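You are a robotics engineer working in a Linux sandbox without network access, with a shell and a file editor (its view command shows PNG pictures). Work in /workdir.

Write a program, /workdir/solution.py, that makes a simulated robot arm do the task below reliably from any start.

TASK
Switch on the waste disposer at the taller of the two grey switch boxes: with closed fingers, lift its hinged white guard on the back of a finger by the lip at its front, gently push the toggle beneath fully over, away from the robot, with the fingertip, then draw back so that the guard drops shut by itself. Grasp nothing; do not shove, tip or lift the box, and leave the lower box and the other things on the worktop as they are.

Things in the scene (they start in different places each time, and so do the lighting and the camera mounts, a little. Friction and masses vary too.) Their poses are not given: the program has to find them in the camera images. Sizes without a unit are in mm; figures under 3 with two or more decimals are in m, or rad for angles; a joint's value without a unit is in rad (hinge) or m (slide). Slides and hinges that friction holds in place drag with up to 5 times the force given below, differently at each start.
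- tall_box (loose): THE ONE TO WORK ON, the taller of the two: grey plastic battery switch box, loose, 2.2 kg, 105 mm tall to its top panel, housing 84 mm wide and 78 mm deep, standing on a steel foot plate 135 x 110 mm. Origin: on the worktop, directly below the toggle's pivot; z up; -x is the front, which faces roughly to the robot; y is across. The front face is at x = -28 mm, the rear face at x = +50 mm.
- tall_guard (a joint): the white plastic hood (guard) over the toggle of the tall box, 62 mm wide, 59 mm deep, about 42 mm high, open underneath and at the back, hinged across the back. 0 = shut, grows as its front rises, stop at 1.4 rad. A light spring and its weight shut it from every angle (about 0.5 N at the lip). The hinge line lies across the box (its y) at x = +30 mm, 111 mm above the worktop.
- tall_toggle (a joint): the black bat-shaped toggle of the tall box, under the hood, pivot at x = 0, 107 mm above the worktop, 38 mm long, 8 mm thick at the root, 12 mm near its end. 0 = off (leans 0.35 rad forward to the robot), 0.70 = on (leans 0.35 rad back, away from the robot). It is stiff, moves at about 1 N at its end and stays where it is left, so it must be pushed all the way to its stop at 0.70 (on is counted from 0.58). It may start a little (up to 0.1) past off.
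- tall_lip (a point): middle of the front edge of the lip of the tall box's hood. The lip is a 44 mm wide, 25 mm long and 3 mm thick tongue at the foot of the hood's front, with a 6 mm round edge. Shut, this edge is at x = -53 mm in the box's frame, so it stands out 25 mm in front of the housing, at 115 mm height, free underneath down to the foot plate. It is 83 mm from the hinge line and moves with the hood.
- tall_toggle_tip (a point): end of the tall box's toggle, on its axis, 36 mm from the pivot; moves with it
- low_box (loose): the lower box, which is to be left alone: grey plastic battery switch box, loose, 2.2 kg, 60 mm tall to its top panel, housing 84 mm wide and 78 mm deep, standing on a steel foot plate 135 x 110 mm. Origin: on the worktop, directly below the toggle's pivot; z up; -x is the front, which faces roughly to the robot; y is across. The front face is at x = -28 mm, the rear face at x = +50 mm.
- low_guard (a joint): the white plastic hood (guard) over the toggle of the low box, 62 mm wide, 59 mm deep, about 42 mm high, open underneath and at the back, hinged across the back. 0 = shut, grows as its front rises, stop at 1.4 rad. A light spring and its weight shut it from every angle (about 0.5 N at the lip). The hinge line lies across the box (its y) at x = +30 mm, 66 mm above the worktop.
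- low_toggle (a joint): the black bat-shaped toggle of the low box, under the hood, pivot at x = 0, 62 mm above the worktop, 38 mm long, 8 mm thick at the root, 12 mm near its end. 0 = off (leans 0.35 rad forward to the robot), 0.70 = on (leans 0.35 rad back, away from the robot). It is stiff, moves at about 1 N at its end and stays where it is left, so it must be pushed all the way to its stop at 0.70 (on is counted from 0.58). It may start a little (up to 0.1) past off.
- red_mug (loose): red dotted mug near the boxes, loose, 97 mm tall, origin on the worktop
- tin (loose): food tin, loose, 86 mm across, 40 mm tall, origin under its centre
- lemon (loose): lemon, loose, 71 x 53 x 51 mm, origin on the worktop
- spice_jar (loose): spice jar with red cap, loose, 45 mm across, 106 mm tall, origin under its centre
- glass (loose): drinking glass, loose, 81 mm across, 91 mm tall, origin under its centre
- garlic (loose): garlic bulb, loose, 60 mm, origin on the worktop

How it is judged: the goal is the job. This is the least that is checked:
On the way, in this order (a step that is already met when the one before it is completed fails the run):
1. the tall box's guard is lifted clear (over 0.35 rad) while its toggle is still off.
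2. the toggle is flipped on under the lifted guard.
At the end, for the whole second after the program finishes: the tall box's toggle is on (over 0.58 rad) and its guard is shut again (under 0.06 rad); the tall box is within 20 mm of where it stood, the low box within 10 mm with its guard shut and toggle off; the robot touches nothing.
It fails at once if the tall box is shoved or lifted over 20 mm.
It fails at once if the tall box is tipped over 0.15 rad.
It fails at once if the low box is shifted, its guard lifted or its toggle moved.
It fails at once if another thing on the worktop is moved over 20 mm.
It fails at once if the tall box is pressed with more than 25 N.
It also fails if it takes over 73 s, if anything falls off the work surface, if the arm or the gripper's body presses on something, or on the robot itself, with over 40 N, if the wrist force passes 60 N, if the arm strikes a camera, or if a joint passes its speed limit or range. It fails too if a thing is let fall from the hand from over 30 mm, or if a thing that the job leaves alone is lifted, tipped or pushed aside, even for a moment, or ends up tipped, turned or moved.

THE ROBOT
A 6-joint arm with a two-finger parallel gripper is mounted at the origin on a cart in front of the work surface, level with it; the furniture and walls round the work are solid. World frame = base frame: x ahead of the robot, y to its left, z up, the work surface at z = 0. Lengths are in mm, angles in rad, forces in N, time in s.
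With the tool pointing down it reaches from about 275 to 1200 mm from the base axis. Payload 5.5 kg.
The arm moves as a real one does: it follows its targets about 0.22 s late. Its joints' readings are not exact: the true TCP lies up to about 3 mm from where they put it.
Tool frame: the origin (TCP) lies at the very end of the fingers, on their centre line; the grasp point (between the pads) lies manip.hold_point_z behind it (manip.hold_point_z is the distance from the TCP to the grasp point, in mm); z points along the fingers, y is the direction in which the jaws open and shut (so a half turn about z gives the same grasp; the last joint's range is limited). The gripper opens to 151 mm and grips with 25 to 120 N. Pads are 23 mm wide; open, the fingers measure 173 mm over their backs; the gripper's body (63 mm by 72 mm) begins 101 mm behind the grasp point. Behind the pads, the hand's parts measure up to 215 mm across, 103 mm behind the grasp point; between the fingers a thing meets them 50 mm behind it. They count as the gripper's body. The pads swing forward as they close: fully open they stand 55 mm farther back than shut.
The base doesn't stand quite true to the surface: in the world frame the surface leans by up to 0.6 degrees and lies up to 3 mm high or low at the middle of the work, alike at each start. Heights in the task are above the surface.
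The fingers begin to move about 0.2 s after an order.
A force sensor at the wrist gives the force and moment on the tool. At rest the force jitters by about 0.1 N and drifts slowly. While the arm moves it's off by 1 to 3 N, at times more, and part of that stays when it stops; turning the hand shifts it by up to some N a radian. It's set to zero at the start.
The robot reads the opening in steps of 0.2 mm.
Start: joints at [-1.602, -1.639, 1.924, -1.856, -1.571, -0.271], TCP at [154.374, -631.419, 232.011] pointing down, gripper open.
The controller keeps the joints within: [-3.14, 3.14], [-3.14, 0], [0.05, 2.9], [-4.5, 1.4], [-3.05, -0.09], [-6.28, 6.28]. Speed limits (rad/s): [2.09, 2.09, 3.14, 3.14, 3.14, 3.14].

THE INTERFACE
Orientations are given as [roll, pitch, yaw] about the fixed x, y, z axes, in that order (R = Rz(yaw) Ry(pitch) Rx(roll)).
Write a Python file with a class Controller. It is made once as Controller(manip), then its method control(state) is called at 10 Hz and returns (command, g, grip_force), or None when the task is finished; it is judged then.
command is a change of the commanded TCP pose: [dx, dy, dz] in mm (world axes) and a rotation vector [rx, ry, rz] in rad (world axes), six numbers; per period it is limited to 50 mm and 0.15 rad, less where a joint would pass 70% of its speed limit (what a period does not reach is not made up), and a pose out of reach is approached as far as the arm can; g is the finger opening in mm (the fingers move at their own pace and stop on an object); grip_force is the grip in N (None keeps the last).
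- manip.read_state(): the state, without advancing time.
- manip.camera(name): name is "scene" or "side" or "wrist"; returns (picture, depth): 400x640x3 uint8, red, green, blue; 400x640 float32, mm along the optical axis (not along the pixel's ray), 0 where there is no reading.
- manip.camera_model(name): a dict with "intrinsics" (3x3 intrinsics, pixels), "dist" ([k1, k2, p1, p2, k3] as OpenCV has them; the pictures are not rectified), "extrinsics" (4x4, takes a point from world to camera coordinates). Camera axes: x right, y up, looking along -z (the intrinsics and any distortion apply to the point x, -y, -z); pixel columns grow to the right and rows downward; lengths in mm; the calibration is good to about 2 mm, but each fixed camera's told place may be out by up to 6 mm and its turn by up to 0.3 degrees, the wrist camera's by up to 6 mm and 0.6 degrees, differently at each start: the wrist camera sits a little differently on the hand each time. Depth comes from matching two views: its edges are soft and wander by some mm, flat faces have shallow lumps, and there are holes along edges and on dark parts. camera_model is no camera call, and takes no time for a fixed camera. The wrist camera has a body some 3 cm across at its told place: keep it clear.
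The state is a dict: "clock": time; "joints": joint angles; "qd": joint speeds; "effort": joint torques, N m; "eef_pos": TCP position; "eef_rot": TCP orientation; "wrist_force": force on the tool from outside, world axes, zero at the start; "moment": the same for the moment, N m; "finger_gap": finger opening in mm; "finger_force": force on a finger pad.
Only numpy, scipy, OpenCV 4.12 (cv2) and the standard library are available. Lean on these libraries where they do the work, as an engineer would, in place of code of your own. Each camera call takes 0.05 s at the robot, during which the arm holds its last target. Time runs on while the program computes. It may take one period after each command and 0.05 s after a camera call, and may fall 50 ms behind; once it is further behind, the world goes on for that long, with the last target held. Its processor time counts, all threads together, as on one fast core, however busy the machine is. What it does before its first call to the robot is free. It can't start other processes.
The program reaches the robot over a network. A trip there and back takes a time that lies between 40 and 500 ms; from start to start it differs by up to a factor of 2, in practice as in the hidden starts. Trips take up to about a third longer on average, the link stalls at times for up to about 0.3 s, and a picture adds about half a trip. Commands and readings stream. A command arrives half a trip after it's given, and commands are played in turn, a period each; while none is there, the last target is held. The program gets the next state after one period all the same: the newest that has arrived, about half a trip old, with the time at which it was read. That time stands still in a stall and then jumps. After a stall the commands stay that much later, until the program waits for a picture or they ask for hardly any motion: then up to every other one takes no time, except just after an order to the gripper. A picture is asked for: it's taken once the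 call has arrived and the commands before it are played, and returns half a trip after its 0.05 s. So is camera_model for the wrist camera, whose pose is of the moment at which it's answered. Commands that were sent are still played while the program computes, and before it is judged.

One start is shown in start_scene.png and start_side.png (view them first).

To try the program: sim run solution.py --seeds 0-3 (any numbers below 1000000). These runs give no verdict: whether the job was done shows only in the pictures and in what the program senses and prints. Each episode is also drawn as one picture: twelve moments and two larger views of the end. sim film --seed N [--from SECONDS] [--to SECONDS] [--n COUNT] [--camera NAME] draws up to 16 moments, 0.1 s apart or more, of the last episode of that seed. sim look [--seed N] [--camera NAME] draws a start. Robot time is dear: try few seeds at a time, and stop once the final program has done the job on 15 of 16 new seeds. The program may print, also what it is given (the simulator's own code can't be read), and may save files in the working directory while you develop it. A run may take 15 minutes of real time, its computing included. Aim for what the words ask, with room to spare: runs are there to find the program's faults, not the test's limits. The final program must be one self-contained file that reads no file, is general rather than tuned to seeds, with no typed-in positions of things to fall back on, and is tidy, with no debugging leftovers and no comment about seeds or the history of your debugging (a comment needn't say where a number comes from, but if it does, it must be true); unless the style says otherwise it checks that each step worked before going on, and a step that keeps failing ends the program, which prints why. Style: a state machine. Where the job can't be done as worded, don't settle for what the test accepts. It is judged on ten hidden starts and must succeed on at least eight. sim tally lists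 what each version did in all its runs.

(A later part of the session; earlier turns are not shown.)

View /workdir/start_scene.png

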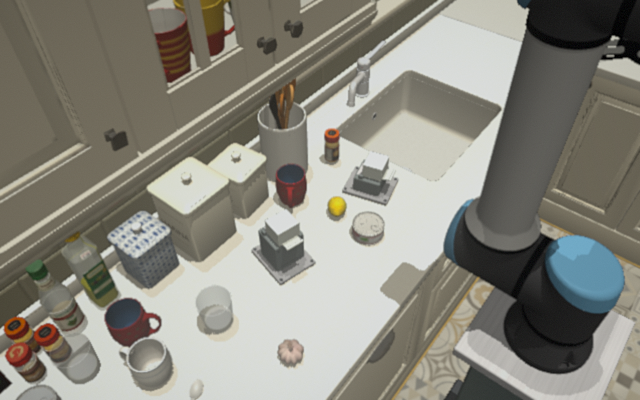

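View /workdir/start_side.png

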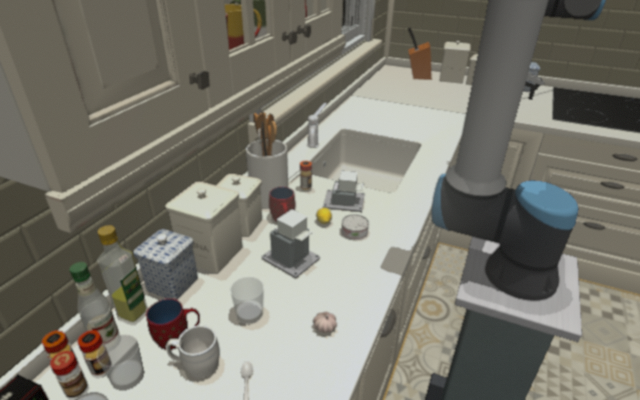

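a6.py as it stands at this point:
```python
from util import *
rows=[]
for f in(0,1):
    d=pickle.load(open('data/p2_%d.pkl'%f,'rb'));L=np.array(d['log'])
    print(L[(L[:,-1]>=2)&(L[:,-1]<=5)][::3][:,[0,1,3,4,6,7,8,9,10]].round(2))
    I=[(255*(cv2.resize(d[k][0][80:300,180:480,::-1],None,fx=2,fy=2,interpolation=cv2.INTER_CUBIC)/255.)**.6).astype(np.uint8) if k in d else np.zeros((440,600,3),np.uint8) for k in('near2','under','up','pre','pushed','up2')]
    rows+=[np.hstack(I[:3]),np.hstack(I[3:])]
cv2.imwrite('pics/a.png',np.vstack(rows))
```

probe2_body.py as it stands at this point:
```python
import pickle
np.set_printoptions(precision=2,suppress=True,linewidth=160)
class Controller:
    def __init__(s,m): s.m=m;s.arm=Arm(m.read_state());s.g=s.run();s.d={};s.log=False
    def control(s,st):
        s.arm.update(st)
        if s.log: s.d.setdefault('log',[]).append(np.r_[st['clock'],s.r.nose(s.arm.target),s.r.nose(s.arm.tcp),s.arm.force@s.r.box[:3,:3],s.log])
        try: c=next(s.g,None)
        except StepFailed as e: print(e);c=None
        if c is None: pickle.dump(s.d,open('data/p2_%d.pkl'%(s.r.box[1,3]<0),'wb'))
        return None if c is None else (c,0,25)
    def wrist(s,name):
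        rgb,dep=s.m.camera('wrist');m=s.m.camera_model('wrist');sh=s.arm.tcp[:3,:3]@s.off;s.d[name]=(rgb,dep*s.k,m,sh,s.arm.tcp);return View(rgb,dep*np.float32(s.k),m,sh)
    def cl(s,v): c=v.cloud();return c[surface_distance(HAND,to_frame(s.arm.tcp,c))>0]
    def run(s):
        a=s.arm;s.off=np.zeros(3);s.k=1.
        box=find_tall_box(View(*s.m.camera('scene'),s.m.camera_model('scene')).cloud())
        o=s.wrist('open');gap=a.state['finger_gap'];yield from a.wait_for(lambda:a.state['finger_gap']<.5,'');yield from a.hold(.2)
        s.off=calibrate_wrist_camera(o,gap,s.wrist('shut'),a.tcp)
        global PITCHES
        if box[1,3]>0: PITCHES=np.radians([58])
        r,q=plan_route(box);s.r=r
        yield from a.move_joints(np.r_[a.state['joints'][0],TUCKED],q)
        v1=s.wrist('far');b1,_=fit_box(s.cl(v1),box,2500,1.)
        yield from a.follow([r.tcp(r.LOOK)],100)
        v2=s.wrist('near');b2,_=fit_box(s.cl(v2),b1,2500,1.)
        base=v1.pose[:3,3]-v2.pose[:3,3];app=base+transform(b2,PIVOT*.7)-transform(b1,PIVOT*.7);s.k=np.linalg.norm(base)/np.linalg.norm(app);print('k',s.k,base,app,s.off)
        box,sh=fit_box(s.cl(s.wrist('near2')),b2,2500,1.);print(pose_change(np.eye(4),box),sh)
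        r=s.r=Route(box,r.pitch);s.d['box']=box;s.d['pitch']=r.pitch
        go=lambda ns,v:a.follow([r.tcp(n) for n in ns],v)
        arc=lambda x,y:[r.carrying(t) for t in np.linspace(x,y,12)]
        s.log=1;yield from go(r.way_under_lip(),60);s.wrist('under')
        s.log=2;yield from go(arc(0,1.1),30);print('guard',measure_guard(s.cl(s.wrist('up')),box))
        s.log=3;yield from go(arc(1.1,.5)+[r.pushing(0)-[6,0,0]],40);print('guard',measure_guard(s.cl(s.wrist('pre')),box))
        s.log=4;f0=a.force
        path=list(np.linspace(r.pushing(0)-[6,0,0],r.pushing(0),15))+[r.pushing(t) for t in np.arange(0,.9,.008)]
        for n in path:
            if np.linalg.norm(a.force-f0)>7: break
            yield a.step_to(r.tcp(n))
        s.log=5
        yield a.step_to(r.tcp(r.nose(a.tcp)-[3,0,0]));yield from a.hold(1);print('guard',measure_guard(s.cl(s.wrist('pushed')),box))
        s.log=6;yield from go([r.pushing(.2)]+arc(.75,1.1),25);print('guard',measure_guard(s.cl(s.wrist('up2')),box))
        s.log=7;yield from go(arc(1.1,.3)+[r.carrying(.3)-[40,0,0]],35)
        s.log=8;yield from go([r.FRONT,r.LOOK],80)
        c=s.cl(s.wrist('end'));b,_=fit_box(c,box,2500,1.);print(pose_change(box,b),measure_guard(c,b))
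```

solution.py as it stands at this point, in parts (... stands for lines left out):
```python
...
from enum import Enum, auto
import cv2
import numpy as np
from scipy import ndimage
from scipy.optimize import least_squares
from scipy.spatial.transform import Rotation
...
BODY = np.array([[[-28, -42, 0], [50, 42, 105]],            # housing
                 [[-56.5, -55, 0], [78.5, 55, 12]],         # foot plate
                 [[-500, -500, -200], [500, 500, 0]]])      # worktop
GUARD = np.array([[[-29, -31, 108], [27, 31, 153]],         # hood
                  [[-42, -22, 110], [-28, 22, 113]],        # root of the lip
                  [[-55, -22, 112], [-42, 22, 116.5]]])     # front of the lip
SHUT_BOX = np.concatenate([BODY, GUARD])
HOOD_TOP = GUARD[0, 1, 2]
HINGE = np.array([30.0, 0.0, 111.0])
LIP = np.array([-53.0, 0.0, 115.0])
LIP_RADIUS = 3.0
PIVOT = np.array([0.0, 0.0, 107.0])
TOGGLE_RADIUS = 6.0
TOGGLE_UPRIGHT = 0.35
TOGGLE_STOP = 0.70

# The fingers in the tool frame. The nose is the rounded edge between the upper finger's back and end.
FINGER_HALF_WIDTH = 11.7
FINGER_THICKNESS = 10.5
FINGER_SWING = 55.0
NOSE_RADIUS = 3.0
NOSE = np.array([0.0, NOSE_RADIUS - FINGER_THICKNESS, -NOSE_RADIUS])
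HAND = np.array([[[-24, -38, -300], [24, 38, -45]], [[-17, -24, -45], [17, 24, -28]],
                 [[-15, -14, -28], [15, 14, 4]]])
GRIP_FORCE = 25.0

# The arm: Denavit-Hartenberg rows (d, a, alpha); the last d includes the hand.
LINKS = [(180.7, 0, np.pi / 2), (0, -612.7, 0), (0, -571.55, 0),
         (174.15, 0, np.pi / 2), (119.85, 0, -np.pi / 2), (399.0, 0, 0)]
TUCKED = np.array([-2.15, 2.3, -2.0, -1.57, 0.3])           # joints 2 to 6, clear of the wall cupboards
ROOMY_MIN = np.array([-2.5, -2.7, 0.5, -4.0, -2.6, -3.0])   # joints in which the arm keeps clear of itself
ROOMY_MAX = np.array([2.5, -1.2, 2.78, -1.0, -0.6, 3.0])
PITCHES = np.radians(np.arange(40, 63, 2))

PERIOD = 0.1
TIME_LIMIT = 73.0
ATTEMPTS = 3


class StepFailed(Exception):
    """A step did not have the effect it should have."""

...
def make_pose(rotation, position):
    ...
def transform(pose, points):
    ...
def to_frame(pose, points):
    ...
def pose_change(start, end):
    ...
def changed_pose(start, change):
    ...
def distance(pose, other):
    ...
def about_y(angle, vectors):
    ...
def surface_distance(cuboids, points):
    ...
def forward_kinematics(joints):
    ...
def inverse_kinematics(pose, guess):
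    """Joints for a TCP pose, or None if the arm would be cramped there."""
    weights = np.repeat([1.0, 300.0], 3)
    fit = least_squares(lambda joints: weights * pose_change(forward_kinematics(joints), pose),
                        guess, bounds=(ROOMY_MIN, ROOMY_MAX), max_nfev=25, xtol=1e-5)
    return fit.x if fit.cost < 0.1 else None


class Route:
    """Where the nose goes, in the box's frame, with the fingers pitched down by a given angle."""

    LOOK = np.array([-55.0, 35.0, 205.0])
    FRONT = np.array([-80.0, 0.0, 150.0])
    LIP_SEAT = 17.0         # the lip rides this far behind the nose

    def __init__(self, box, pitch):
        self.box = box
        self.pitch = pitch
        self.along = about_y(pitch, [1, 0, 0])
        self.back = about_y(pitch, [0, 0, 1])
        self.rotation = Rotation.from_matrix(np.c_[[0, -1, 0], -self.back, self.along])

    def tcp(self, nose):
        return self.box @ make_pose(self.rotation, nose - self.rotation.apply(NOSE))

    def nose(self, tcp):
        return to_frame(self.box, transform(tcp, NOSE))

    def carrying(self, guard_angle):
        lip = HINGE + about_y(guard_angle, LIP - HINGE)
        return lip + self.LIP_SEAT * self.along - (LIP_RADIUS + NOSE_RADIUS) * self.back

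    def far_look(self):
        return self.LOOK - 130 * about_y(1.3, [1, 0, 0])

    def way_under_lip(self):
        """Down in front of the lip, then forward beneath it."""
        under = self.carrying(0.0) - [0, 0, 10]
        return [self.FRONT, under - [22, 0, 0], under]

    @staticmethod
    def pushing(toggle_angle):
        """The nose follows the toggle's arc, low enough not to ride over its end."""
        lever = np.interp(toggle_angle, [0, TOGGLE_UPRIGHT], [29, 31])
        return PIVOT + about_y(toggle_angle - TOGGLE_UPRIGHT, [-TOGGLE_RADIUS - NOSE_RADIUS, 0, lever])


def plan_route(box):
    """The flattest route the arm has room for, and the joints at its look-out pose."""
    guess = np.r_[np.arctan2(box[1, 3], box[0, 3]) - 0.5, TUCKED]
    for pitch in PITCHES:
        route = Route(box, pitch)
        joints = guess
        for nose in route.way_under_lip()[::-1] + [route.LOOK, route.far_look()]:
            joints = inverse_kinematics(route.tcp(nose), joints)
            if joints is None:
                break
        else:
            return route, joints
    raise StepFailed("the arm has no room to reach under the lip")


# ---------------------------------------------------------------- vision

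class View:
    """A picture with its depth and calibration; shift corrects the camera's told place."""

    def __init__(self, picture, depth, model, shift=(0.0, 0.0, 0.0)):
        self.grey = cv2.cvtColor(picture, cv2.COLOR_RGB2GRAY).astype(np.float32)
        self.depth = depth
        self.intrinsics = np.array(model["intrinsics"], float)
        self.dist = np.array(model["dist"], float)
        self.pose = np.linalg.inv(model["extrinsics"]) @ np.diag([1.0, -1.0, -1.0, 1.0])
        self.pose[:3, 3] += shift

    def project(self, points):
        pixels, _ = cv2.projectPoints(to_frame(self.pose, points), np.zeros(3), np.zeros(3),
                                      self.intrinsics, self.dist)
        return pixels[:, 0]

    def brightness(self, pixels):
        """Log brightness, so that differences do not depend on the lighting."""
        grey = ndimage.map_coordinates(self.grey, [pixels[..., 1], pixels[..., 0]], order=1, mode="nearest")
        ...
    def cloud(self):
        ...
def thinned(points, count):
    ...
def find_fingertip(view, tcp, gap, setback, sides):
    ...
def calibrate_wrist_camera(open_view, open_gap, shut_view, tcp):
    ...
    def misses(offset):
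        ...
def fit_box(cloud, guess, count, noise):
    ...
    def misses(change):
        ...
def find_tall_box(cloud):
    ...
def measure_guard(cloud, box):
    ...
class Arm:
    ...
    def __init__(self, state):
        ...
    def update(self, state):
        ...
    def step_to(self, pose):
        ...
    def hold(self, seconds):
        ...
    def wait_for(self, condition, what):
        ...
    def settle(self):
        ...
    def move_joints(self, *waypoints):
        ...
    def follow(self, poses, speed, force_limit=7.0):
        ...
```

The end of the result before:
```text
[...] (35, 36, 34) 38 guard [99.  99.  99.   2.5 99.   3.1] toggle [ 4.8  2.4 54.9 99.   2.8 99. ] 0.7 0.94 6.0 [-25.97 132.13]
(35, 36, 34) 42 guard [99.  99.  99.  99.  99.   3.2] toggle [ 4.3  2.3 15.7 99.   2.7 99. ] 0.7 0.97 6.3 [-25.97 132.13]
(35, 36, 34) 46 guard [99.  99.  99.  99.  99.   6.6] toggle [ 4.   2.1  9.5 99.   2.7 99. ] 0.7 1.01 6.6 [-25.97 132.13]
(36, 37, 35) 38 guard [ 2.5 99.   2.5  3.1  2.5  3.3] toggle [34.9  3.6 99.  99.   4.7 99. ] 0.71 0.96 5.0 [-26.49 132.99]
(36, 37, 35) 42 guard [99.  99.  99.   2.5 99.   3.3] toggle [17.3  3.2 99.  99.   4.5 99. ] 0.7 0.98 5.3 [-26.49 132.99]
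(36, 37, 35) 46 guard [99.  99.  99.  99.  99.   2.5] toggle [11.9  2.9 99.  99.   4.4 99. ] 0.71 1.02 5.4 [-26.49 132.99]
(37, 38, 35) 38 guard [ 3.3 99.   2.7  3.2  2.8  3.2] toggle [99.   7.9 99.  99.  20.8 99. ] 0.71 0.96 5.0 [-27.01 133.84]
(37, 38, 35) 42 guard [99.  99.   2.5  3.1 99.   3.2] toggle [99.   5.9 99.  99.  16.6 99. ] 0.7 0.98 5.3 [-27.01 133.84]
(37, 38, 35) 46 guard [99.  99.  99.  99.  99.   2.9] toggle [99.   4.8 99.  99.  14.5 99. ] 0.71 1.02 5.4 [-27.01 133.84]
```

```bash
cd /workdir; python3 - <<'E'
s=open('solution.py').read()
a=s.index('class Route:');b=s.index('# ---------------------------------------------------------------- vision')
s=s[:a]+'''class Route:
    """The TCP poses of the job, laid out by where the nose is in the box's frame.

    The fingers point down by low_pitch under the lip, where the arm is most cramped,
    and by push_pitch above the housing.
    """

    def __init__(self, box, low_pitch, push_pitch):
        self.box = box
        self.low_pitch = low_pitch
        self.push_pitch = push_pitch

    def tcp(self, nose, pitch):
        rotation = Rotation.from_euler("zy", [-np.pi / 2, np.pi / 2 + pitch])
        return self.box @ make_pose(rotation, nose - rotation.apply(NOSE))

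    def far_look(self):
        return self.tcp([-85, 35, 330], self.low_pitch)

    def near_look(self):
        return self.tcp([-55, 35, 205], self.low_pitch)

    def in_front(self):
        return self.tcp([-76, 0, 140], self.low_pitch)

    @staticmethod
    def nose_under(lip, seat, pitch):
        """Where the nose is when the lip lies on the finger's back, seat mm behind it."""
        return lip + about_y(pitch, [seat, 0, -LIP_RADIUS - NOSE_RADIUS])

    def under_lip(self, standoff=0.0):
        return self.tcp(self.nose_under(LIP, FIRST_SEAT, self.low_pitch) - [standoff, 0, 9], self.low_pitch)

    def carrying(self, guard_angle):
        """The finger rises straight up at first, as pressing towards the hinge would jam the lip."""
        lip = HINGE + about_y(guard_angle, LIP - HINGE)
        pitch = np.interp(guard_angle, [0.3, 0.6], [self.low_pitch, self.push_pitch])
        seat = max(LAST_SEAT, FIRST_SEAT - (lip[0] - LIP[0]) / np.cos(self.low_pitch))
        return self.tcp(self.nose_under(lip, seat, pitch), pitch)

    def carry(self, from_angle, to_angle):
        return [self.carrying(angle) for angle in np.linspace(from_angle, to_angle, 15)]

    def pushing(self, toggle_angle, sway=0.0):
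        """The nose follows the arc of the toggle's knob."""
        lever = np.interp(toggle_angle, [0, TOGGLE_UPRIGHT], [KNOB_LEVER - 1, KNOB_LEVER + 1])
        nose = PIVOT + about_y(toggle_angle - TOGGLE_UPRIGHT, [-KNOB_RADIUS - NOSE_RADIUS, sway, lever])
        return self.tcp(nose, self.push_pitch)


def plan_route(box):
    """The flattest route the arm has room for, and the joints at its far look."""
    guess = np.r_[np.arctan2(box[1, 3], box[0, 3]) - 0.5, TUCKED]

    def flattest(tightest_pose):
        for pitch in PITCHES:
            if inverse_kinematics(tightest_pose(Route(box, pitch, pitch)), guess) is not None:
                return pitch
        raise StepFailed("the arm has no room to work at the box")

    route = Route(box, flattest(lambda trial: trial.under_lip(LIP_STANDOFF)),
                  flattest(lambda trial: trial.pushing(PUSH_START)))
    joints = inverse_kinematics(route.far_look(), guess)
    if joints is None:
        raise StepFailed("the arm has no room to look at the box")
    return route, joints


'''+s[b:]
s=s.replace("TOGGLE_RADIUS = 6.0","KNOB_LEVER = 32.0\nKNOB_RADIUS = 6.0").replace("2.78, -1.0, -0.6","2.84, -0.8, -0.5").replace("PERIOD = 0.1\n","""# The job.
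LIP_STANDOFF = 24.0     # the fingers come down this far short of their place under the lip
FIRST_SEAT = 19.0       # the lip lands this far behind the nose ...
LAST_SEAT = 11.0        # ... and slides forward to here as it rises
GUARD_RAISED = 1.1
PUSH_START = -0.3       # on the toggle's arc, well short of the toggle
PERIOD = 0.1
""")
open('solution.py','w').write(s)
p=open('probe2_body.py').read()
p=p.replace("s.r.nose(s.arm.target),s.r.nose(s.arm.tcp)","to_frame(s.r.box,transform(s.arm.target,NOSE)),to_frame(s.r.box,transform(s.arm.tcp,NOSE))")
p=p.replace("""        global PITCHES
        if box[1,3]>0: PITCHES=np.radians([58])
        r,q=plan_route(box);s.r=r
""","""        r,q=plan_route(box);s.r=r;print(np.degrees([r.low_pitch,r.push_pitch]))
""").replace("[r.tcp(r.LOOK)],100","[r.near_look()],100").replace("Route(box,r.pitch)","Route(box,r.low_pitch,r.push_pitch)").replace("r.pitch","r.push_pitch").replace('p2_','p3_')
p=p[:p.index("        go=lambda")]+'''        go=a.follow;G=lambda n:print(n,measure_guard(s.cl(s.wrist(n)),box))
        s.log=1;yield from go([r.in_front(),r.under_lip(LIP_STANDOFF),r.under_lip()],60);s.wrist('under')
        s.log=2;yield from go(r.carry(0,1.1),30);G('up')
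        s.log=3;yield from go(r.carry(1.1,.45)+[r.pushing(PUSH_START)],40);G('pre')
        s.log=4;f0=a.force
        for i,t in enumerate(np.arange(PUSH_START,.95,.008)):
            if np.linalg.norm(a.force-f0)>7: break
            yield a.step_to(r.pushing(t,2.5*np.sin(i*np.pi/4)*np.interp(t,[.2,.3],[1,0])))
        s.log=5
        yield a.step_to(r.pushing(t-.2));yield from a.hold(1);G('pushed')
        s.log=6;yield from go([r.pushing(.3)]+r.carry(.9,1.1),25);G('up2')
        s.log=7;yield from go(r.carry(1.1,.3)+[r.in_front()],35)
        s.log=8;yield from go([r.near_look()],80)
        c=s.cl(s.wrist('end'));b,_=fit_box(c,box,2500,1.);print(pose_change(box,b),measure_guard(c,b))
'''
open('probe3_body.py','w').write(p)
E
cat solution.py probe3_body.py > probe3.py; sim run probe3.py --seeds 1;  sim run probe3.py --seeds 11
sed -i 's/p2_/p3_/; s/print(L.*/print(L[L[:,-1]==2][6:30:2,4:10].round(1));print(L[(L[:,-1]>=4)\&(L[:,-1]<=5)][8:,4:10].round(1))/' a6.py; python3 a6.py
```

View /workdir/pics/a.png

```text
seed 1: ran (56.77 s, 2.08 s of it while the program computed)
  peaks (forces smoothed over 0.04 s; joint_speed as a share of its limit): {'wrist_N': 15.54, 'joint_speed': 0.22}
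  printed:
    [40. 40.]
    k 1.0052980227703743 [-28.92  -9.64 124.89] [-28.89 -12.45 123.95] [ 3.74  4.58 -2.66]
    [ 572.58 -192.02    4.76    0.01   -0.      0.27] 0.9933259176863182
    up 1.1799999999999993
    pre 0.4399999999999997
    pushed 0.9199999999999996
    up2 1.1799999999999993
    [-0.28  1.34  0.14 -0.   -0.   -0.  ] 0.00999999999999994
seed 1 drawn, picture: /workdir/pics/film_7_1.png
1 run
seed 11: ran (62.43 s, 1.9 s of it while the program computed)
  peaks (forces smoothed over 0.04 s; joint_speed as a share of its limit): {'wrist_N': 16.61, 'joint_speed': 0.31}
  printed:
    [40. 40.]
    k 1.0072524989548406 [-27.57  11.42 125.04] [-26.48   8.88 124.54] [ 6.53 -1.97 -6.15]
    [556.28 182.36   0.22   0.01   0.01  -0.28] 0.9967497291440953
    up 1.1199999999999992
    pre 0.4399999999999997
    pushed 0.8499999999999995
    up2 1.1199999999999992
    [-0.33 -0.22  0.16  0.    0.   -0.  ] 0.00999999999999994
seed 11 drawn, picture: /workdir/pics/film_8_11.png
1 run
[[-42.3  -0.   89.6  -0.5   0.   -0.3]
 [-42.3   0.   91.3  -0.4   0.   -0.1]
 [-42.3   0.   94.5  -0.3  -0.2  -0.3]
 [-42.3   0.   98.9  -0.4   0.3   0. ]
 [-42.3   0.  104.4  -0.9   0.   -0.9]
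 [-42.3   0.  111.   -0.5  -0.4  -0.6]
 [-42.3   0.  117.8  -0.3   0.1  -0.7]
 [-42.1   0.  125.8  -0.4  -0.   -0.3]
 [-40.4   0.  133.4  -0.5  -0.2  -0.9]
 [-37.    0.1 141.   -1.1   0.5  -0.4]
 [-32.3   0.  148.2  -1.5   0.2  -0.5]
 [-27.4   0.  154.3  -1.2  -0.1  -0.7]]
[[-25.7   1.6 126.5  -1.   -0.5  -0.4]
 [-25.5   1.1 126.8  -0.7   0.3  -0.4]
 [-25.4  -0.2 127.   -0.8   0.4  -0.6]
 [-25.2  -1.2 127.1  -1.    0.3  -0.6]
 [-25.1  -1.6 127.3  -0.8   0.2  -0.3]
 [-24.9  -1.2 127.5  -0.6  -0.6  -0.2]
 [-24.8  -0.  127.7  -0.7  -0.9  -0.6]
 [-24.6   0.8 127.9  -0.7  -0.5  -0.5]
 [-24.4   1.5 128.1  -1.   -0.4  -0.4]
 [-24.2   1.2 128.3  -0.8   0.5  -0.3]
 [-24.1   0.1 128.5  -1.    0.5  -0.3]
 [-23.9  -1.  128.7  -0.8   0.3  -0.5]
 [-23.8  -1.5 128.8  -0.9   0.3  -0.6]
 [-23.6  -1.2 129.   -0.8  -0.4  -0.7]
 [-23.4  -0.2 129.2  -0.6  -0.4  -0.4]
 [-23.2   1.  129.4  -0.7  -0.2  -0.4]
 [-23.    1.5 129.6  -1.   -0.2  -0.3]
 [-22.8   1.3 129.8  -0.8   0.7  -0.5]
 [-22.6   0.  130.   -0.5   0.5  -0.3]
 [-22.4  -1.1 130.2  -0.9   0.2  -0.7]
 [-22.3  -1.6 130.3  -1.    0.2  -0.3]
 [-22.2  -1.3 130.5  -0.9  -0.4  -0.6]
 [-21.9  -0.1 130.7  -0.8  -0.3  -0.5]
 [-21.7   1.  130.8  -0.7  -0.6  -0.4]
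 [-21.5   1.5 131.   -0.8  -0.5  -0.4]
 [-21.3   1.1 131.2  -0.6   0.4  -0.5]
 [-21.1   0.  131.4  -0.7   0.   -0.3]
 [-20.9  -1.1 131.6  -0.9   0.   -0.6]
 [-20.7  -1.6 131.7  -1.    0.2  -0.4]
 [-20.6  -1.2 131.9  -0.8  -0.6  -0.5]
 [-20.4  -0.1 132.   -0.8  -0.7  -0.4]
 [-20.1   1.  132.2  -0.8  -0.4  -0.5]
 [-19.9   1.5 132.4  -1.1  -0.6  -0.1]
 [-19.7   1.1 132.5  -0.9   0.6  -0.3]
 [-19.5   0.1 132.7  -1.2   0.1  -0.4]
 [-19.3  -1.1 132.8  -1.1   0.5  -0.6]
 [-19.1  -1.5 133.   -1.3   0.6  -0.2]
 [-18.9  -1.1 133.2  -1.1  -0.8  -0.2]
 [-18.8  -0.4 133.3  -1.2  -0.7  -0.5]
 [-18.5   1.1 133.6  -0.8  -0.4  -0.2]
 [-18.3   1.5 133.8  -1.1  -0.4  -0.2]
 [-18.1   1.1 134.   -1.    0.8  -0.4]
 [-17.9   0.  134.2  -1.    0.7  -0.6]
 [-17.7  -0.9 134.3  -1.    0.3  -0.5]
 [-17.5  -1.6 134.5  -1.3   0.5  -0.1]
 [-17.3  -1.1 134.7  -1.4  -1.   -0.1]
 [-17.1  -0.1 134.8  -1.   -0.6  -0.2]
 [-16.9   1.  135.   -1.   -0.5  -0.5]
 [-16.6   1.5 135.2  -1.4  -0.6  -0.1]
 [-16.4   1.1 135.4  -1.1   0.8  -0.2]
 [-16.2   0.2 135.6  -1.1   0.3  -0.4]
 [-16.   -1.1 135.8  -1.1   0.5  -0.3]
 [-15.8  -1.5 135.9  -1.1   0.2  -0.2]
 [-15.6  -1.1 136.1  -1.   -0.6  -0.1]
 [-15.3  -0.  136.2  -0.9  -0.8  -0.3]
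 [-15.1   1.1 136.4  -0.9  -0.7  -0.3]
 [-14.9   1.5 136.5  -1.4  -0.9  -0.4]
 [-14.7   1.2 136.6  -1.9   1.5  -1. ]
 [-14.5   0.1 136.8  -2.5   2.2  -0.6]
 [-14.3  -0.9 136.9  -2.7   2.   -0.7]
 [-14.2  -1.3 137.   -2.8   2.   -0.9]
 [-13.9  -1.1 137.2  -2.9  -0.5  -0.7]
 [-13.7  -0.4 137.3  -2.8  -2.4  -0.6]
 [-13.4   0.6 137.4  -2.6  -2.   -0.9]
 [-13.2   1.  137.5  -2.9  -2.1  -0.9]
 [-13.    0.9 137.6  -3.3  -1.   -0.7]
 [-12.8   0.6 137.8  -2.5   0.9  -1.4]
 [-12.5  -0.  138.   -2.7   1.9  -0.9]
 [-12.3  -0.4 138.2  -2.8   2.   -0.8]
 [-12.   -0.4 138.4  -3.2   1.1  -0.6]
 [-11.8  -0.2 138.5  -3.    0.2  -0.7]
 [-11.5  -0.1 138.6  -2.8  -0.4  -0.7]
 [-11.3  -0.1 138.7  -2.9  -0.7  -0.6]
 [-11.1  -0.  138.8  -3.   -0.6  -0.9]
 [-10.8  -0.  138.9  -2.9  -0.3  -0.9]
 [-10.6  -0.1 139.   -2.8  -0.2  -1. ]
 [-10.3  -0.1 139.2  -2.7  -0.2  -0.9]
 [-10.   -0.1 139.3  -2.6  -0.3  -1. ]
 [ -9.8  -0.1 139.4  -2.9  -0.3  -1.1]
 [ -9.5  -0.1 139.5  -2.8  -0.3  -1. ]
 [ -9.2  -0.1 139.6  -2.8  -0.   -1.1]
 [ -9.   -0.1 139.7  -2.7  -0.1  -1.1]
 [ -8.7  -0.1 139.8  -2.9  -0.2  -1. ]
 [ -8.4  -0.1 139.9  -2.8  -0.2  -1. ]
 [ -8.2  -0.1 139.9  -2.9  -0.3  -1. ]
 [ -7.9  -0.1 140.   -2.8  -0.   -0.9]
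 [ -7.7  -0.1 140.   -2.9   0.   -0.9]
 [ -7.4  -0.1 140.1  -3.    0.   -0.9]
 [ -7.1  -0.1 140.2  -2.7  -0.1  -1. ]
 [ -6.9  -0.1 140.2  -2.7  -0.2  -0.8]
 [ -6.6  -0.1 140.3  -2.7  -0.   -0.9]
 [ -6.3  -0.1 140.3  -2.8  -0.2  -0.7]
 [ -6.   -0.1 140.4  -2.9  -0.3  -0.9]
 [ -5.8  -0.1 140.4  -2.9  -0.2  -0.7]
 [ -5.5  -0.1 140.5  -2.9  -0.1  -0.6]
 [ -5.2  -0.1 140.5  -2.9  -0.3  -0.8]
 [ -5.   -0.1 140.5  -3.1  -0.2  -0.8]
 [ -4.7  -0.  140.6  -2.8  -0.2  -0.9]
 [ -4.4  -0.1 140.6  -2.9  -0.4  -0.7]
 [ -4.2  -0.1 140.7  -2.9  -0.4  -0.7]
 [ -3.9  -0.1 140.7  -2.8  -0.2  -0.8]
 [ -3.6  -0.  140.7  -2.9  -0.4  -0.8]
 [ -3.3  -0.  140.7  -3.   -0.5  -0.7]
 [ -3.   -0.  140.8  -3.   -0.3  -0.8]
 [ -2.8  -0.1 140.8  -3.1  -0.3  -0.7]
 [ -2.5  -0.  140.8  -3.   -0.4  -0.7]
 [ -2.2  -0.1 140.8  -2.9  -0.2  -0.7]
 [ -2.   -0.  140.9  -2.8  -0.2  -0.7]
 [ -1.7  -0.1 140.9  -2.9  -0.3  -0.4]
 [ -1.5  -0.  140.9  -3.   -0.3  -0.5]
 [ -1.1  -0.1 140.9  -3.   -0.2  -0.6]
 [ -0.9  -0.  140.9  -3.1  -0.2  -0.4]
 [ -0.6  -0.  140.9  -2.9  -0.3  -0.5]
 [ -0.3  -0.  140.9  -2.9  -0.2  -0.6]
 [ -0.   -0.  140.9  -2.8  -0.4  -0.5]
 [  0.3  -0.  140.9  -2.9  -0.3  -0.5]
 [  0.5  -0.1 140.9  -2.8  -0.2  -0.5]
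 [  0.8  -0.  140.9  -3.   -0.3  -0.6]
 [  1.1  -0.  140.9  -2.9  -0.2  -0.4]
 [  1.3  -0.  140.9  -2.9  -0.3  -0.4]
 [  1.6  -0.  140.9  -3.   -0.4  -0.5]
 [  1.9  -0.  140.9  -2.9  -0.3  -0.4]
 [  2.2  -0.  140.9  -2.9  -0.4  -0.3]
 [  2.5  -0.  140.9  -3.3  -0.5  -0.2]
 [  2.7  -0.  140.9  -3.   -0.3  -0.2]
 [  3.   -0.  140.8  -3.   -0.3  -0.2]
 [  3.3  -0.  140.8  -3.   -0.2   0.1]
 [  3.6  -0.  140.8  -2.8  -0.2  -0.1]
 [  3.8  -0.  140.8  -2.9  -0.3   0.1]
 [  4.1  -0.  140.7  -2.9  -0.4   0.1]
 [  4.4  -0.  140.7  -2.9  -0.4   0. ]
 [  4.6  -0.  140.7  -2.9  -0.2   0.1]
 [  5.   -0.  140.7  -2.8  -0.3   0.2]
 [  5.2  -0.  140.6  -2.8  -0.1   0.2]
 [  5.5  -0.  140.5  -4.8  -0.3   1. ]
 [  5.7  -0.  140.5  -6.8  -0.5   2.1]
 [  5.9  -0.  140.4  -9.   -0.5   3.4]
 [  6.1  -0.  140.4 -11.2  -0.7   4.6]
 [  6.3  -0.  140.3 -12.6  -0.6   5.8]
 [  6.7   0.  140.4 -13.4  -1.2   7.3]
 [  7.    0.  140.5 -13.9  -1.    8.2]
 [  7.3   0.1 140.5 -14.6  -1.1   9.4]
 [  6.6   0.1 140.5 -11.3  -1.    4.6]
 [  4.3  -0.  140.6  -0.7  -0.1  -0.5]
 [  3.1   0.  140.8  -0.6   0.1  -0.7]
 [  2.   -0.  141.   -0.4   0.4  -1.3]
 [  1.7  -0.  141.   -0.4  -0.1  -1.3]
 [  1.5  -0.  141.   -0.3  -0.   -1.3]]
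[[-42.3   0.   90.2  -0.1  -0.   -0. ]
 [-42.3   0.   92.5  -0.4   0.1  -0.1]
 [-42.3  -0.   96.3   0.   -0.3  -0. ]
 [-42.3   0.  101.   -0.3   0.1  -0.7]
 [-42.3   0.  106.8  -0.4   0.5  -0.4]
 [-42.3   0.  113.1  -0.3   0.2  -0.7]
 [-42.3  -0.  121.2  -0.7  -0.5  -0.6]
 [-41.6  -0.  129.2  -0.5  -0.   -0.4]
 [-39.1  -0.  136.7  -0.2   0.1  -0.4]
 [-35.   -0.  144.3  -1.    0.2  -0.8]
 [-30.2  -0.  151.   -0.9   0.2  -0. ]
 [-24.9  -0.  157.   -1.2   0.   -0.4]]
[[-25.5   1.4 126.7  -0.7   0.5  -0.3]
 [-25.4   0.2 126.9  -0.7   0.5  -0.3]
 [-25.2  -1.  127.1  -0.5   0.3  -0.2]
 [-25.1  -1.5 127.3  -0.6   0.4  -0.2]
 [-24.9  -1.2 127.6  -0.4  -0.5  -0.3]
 [-24.8  -0.3 127.8  -0.4  -0.5  -0.5]
 [-24.5   1.  128.   -0.7  -0.2  -0.3]
 [-24.4   1.6 128.2  -0.7  -0.2  -0.2]
 [-24.2   1.3 128.3  -0.6   0.7  -0.3]
 [-24.    0.3 128.5  -0.5   0.7  -0.3]
 [-23.9  -1.  128.7  -0.3   0.4  -0.3]
 [-23.7  -1.6 128.9  -0.6   0.4  -0.3]
 [-23.5  -1.3 129.1  -0.9  -0.5  -0.2]
 [-23.4  -0.2 129.3  -0.6  -0.4  -0.2]
 [-23.2   1.  129.5  -0.5  -0.2  -0.3]
 [-23.    1.6 129.7  -0.7  -0.4  -0. ]
 [-22.8   1.4 129.8  -0.8   0.7  -0.3]
 [-22.6   0.4 129.9  -0.4   0.7  -0.3]
 [-22.5  -0.8 130.1  -0.3   0.5  -0.2]
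 [-22.3  -1.5 130.4  -0.3   0.6  -0.2]
 [-22.1  -1.3 130.5  -0.4  -0.6  -0.3]
 [-21.9  -0.2 130.8  -0.5  -0.3  -0.2]
 [-21.7   0.8 130.9  -0.7  -0.3  -0.4]
 [-21.5   1.5 131.1  -0.7  -0.5  -0.2]
 [-21.3   1.3 131.2  -0.4   0.6  -0.4]
 [-21.1   0.3 131.4  -0.4   0.5  -0.4]
 [-20.9  -0.9 131.5  -0.6   0.6  -0.2]
 [-20.7  -1.5 131.7  -0.6   0.4  -0.2]
 [-20.5  -1.3 131.9  -0.6  -0.7  -0.1]
 [-20.3  -0.2 132.1  -0.5  -0.4  -0.2]
 [-20.1   0.9 132.2  -0.7  -0.4  -0.2]
 [-19.9   1.6 132.4  -0.7  -0.2  -0.4]
 [-19.7   1.3 132.5  -0.7   0.7  -0.3]
 [-19.5   0.3 132.7  -0.8   0.8  -0.1]
 [-19.3  -0.8 132.8  -0.7   0.8  -0.3]
 [-19.1  -1.5 133.   -0.7   0.5  -0.2]
 [-18.9  -1.3 133.2  -0.9  -0.6  -0.3]
 [-18.7  -0.3 133.4  -1.   -0.7  -0.1]
 [-18.5   0.9 133.6  -0.6  -0.3  -0.4]
 [-18.3   1.5 133.8  -0.9  -0.4  -0.2]
 [-18.1   1.3 133.9  -0.9   0.9  -0.4]
 [-17.9   0.3 134.1  -0.8   0.9  -0.4]
 [-17.7  -0.9 134.3  -1.    1.   -0.4]
 [-17.5  -1.5 134.5  -0.9   0.8  -0.1]
 [-17.3  -1.2 134.7  -1.   -0.7  -0.1]
 [-17.1  -0.2 134.9  -1.   -0.8  -0.4]
 [-16.9   0.9 135.1  -0.9  -0.5  -0.3]
 [-16.7   1.5 135.3  -0.7  -0.6  -0.3]
 [-16.4   1.3 135.4  -1.2   0.9  -0.4]
 [-16.2   0.3 135.5  -1.4   1.4  -0.6]
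 [-16.   -0.7 135.6  -2.6   2.6  -0.4]
 [-15.8  -1.3 135.6  -4.4   4.1   0.2]
 [-15.7  -1.  135.8  -3.9   1.4  -0.8]
 [-15.5  -0.4 136.1  -3.2  -2.5  -2.3]
 [-15.3   0.7 136.4  -3.6  -3.8  -1.3]
 [-15.1   1.2 136.7  -3.8  -3.9  -1. ]
 [-14.8   1.1 136.7  -4.2  -1.2  -0.9]
 [-14.5   0.3 136.7  -4.8   3.9   0.8]
 [-14.2  -0.6 136.8  -4.5   4.1   0.3]
 [-14.   -1.2 136.9  -4.3   4.2   0. ]
 [-13.8  -1.  137.   -4.4   1.9  -0.4]
 [-13.7  -0.4 137.3  -3.1  -2.2  -2.2]
 [-13.4   0.5 137.7  -3.7  -3.4  -1.4]
 [-13.2   0.8 137.9  -3.6  -3.4  -1.2]
 [-12.9   0.7 138.   -4.1  -1.5  -0.8]
 [-12.6   0.2 138.   -4.2   1.4  -0.5]
 [-12.3  -0.1 138.   -4.3   3.5   0.3]
 [-12.1  -0.3 138.1  -4.5   3.8   0.4]
 [-11.8  -0.2 138.3  -4.2   2.6  -0.2]
 [-11.6   0.  138.4  -4.    1.1  -0.9]
 [-11.4   0.2 138.6  -3.9   0.2  -1.5]
 [-11.2   0.2 138.7  -3.8   0.4  -1.5]
 [-10.9   0.2 138.8  -3.9   0.6  -1.8]
 [-10.7   0.2 139.   -4.    0.7  -1.7]
 [-10.4   0.2 139.   -4.    0.6  -1.6]
 [-10.1   0.1 139.2  -3.9   0.6  -1.7]
 [ -9.9   0.1 139.3  -4.    0.5  -1.8]
 [ -9.6   0.1 139.5  -4.    0.5  -1.8]
 [ -9.4   0.1 139.6  -4.1   0.4  -1.7]
 [ -9.1   0.1 139.7  -4.    0.4  -1.7]
 [ -8.8   0.1 139.7  -4.    0.4  -1.7]
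 [ -8.6   0.1 139.8  -4.    0.3  -1.7]
 [ -8.3   0.1 139.9  -3.8   0.4  -1.7]
 [ -8.    0.1 139.9  -4.    0.3  -1.6]
 [ -7.8   0.1 140.   -4.    0.3  -1.5]
 [ -7.5   0.1 140.1  -3.9   0.3  -1.4]
 [ -7.2   0.1 140.1  -3.9   0.4  -1.6]
 [ -7.    0.1 140.2  -4.1   0.5  -1.5]
 [ -6.7   0.1 140.3  -3.9   0.6  -1.6]
 [ -6.4   0.1 140.3  -3.9   0.4  -1.5]
 [ -6.2   0.1 140.3  -3.9   0.4  -1.6]
 [ -5.9   0.1 140.4  -3.8   0.5  -1.6]
 [ -5.6   0.1 140.5  -3.9   0.4  -1.6]
 [ -5.4   0.1 140.5  -4.    0.4  -1.5]
 [ -5.1   0.1 140.5  -4.    0.6  -1.4]
 [ -4.8   0.1 140.6  -4.    0.6  -1.4]
 [ -4.6   0.1 140.6  -4.1   0.5  -1.5]
 [ -4.3   0.1 140.6  -3.9   0.4  -1.4]
 [ -4.    0.1 140.7  -3.9   0.3  -1.2]
 [ -3.7   0.1 140.7  -3.9   0.2  -1.4]
 [ -3.4   0.1 140.7  -3.8   0.4  -1.3]
 [ -3.2   0.1 140.8  -3.9   0.4  -1.3]
 [ -2.9   0.1 140.8  -4.    0.3  -0.9]
 [ -2.6   0.1 140.8  -4.    0.2  -1.2]
 [ -2.4   0.1 140.8  -4.1   0.3  -1.1]
 [ -2.1   0.1 140.9  -4.1   0.4  -1.1]
 [ -1.8   0.1 140.9  -4.    0.5  -1. ]
 [ -1.5   0.1 140.9  -4.1   0.4  -1.1]
 [ -1.3   0.1 140.9  -4.    0.4  -1. ]
 [ -1.    0.1 140.9  -4.1   0.5  -1.1]
 [ -0.7   0.1 140.9  -4.2   0.5  -1. ]
 [ -0.5   0.1 140.9  -4.1   0.5  -1. ]
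 [ -0.1   0.1 140.9  -4.1   0.5  -0.8]
 [  0.1   0.1 140.9  -4.2   0.5  -1.1]
 [  0.4   0.1 140.9  -4.2   0.4  -1. ]
 [  0.7   0.1 140.9  -4.3   0.4  -1. ]
 [  0.9   0.1 140.9  -4.2   0.6  -0.9]
 [  1.2   0.1 140.9  -4.2   0.3  -0.9]
 [  1.5   0.1 140.9  -4.2   0.5  -0.7]
 [  1.7   0.  140.9  -4.2   0.5  -0.8]
 [  2.    0.1 140.9  -4.2   0.5  -0.9]
 [  2.3   0.1 140.9  -4.2   0.4  -0.8]
 [  2.5   0.1 140.8  -4.2   0.5  -0.7]
 [  2.8   0.1 140.8  -4.2   0.4  -0.7]
 [  3.1   0.1 140.8  -4.    0.4  -0.6]
 [  3.4   0.1 140.8  -4.1   0.5  -0.6]
 [  3.6   0.  140.7  -4.    0.3  -0.7]
 [  3.9   0.  140.7  -4.1   0.5  -0.4]
 [  4.2   0.  140.7  -4.2   0.3  -0.3]
 [  4.5   0.  140.7  -4.4   0.4  -0.3]
 [  4.7   0.  140.6  -4.2   0.4  -0.2]
 [  5.    0.  140.6  -4.3   0.6  -0.6]
 [  5.3   0.  140.5  -4.3   0.5  -0.4]
 [  5.5   0.  140.5  -4.3   0.2  -0.3]
 [  5.8   0.  140.5  -4.3   0.4  -0.3]
 [  6.1   0.  140.4  -5.4   0.6   0.3]
 [  6.3  -0.  140.3  -7.8   1.1   1.3]
 [  6.5  -0.1 140.3 -10.2   1.7   2.6]
 [  6.8  -0.1 140.3 -11.9   2.1   3.8]
 [  7.1  -0.2 140.3 -12.4   2.5   5.2]
 [  7.4  -0.2 140.3 -13.1   3.3   6.6]
 [  7.7  -0.3 140.4 -13.6   3.7   8. ]
 [  6.7  -0.2 140.3 -10.    1.5   0.9]
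 [  4.5   0.1 140.6  -0.5  -0.2  -1.5]
 [  3.1   0.  140.8  -0.3  -0.1  -1.1]
 [  2.3   0.1 141.   -0.3  -0.2  -1.1]
 [  2.    0.1 141.   -0.1   0.2  -1. ]
 [  1.8   0.1 141.   -0.3  -0.1  -1. ]
 [  1.8   0.1 141.   -0.1  -0.   -1.2]]
```

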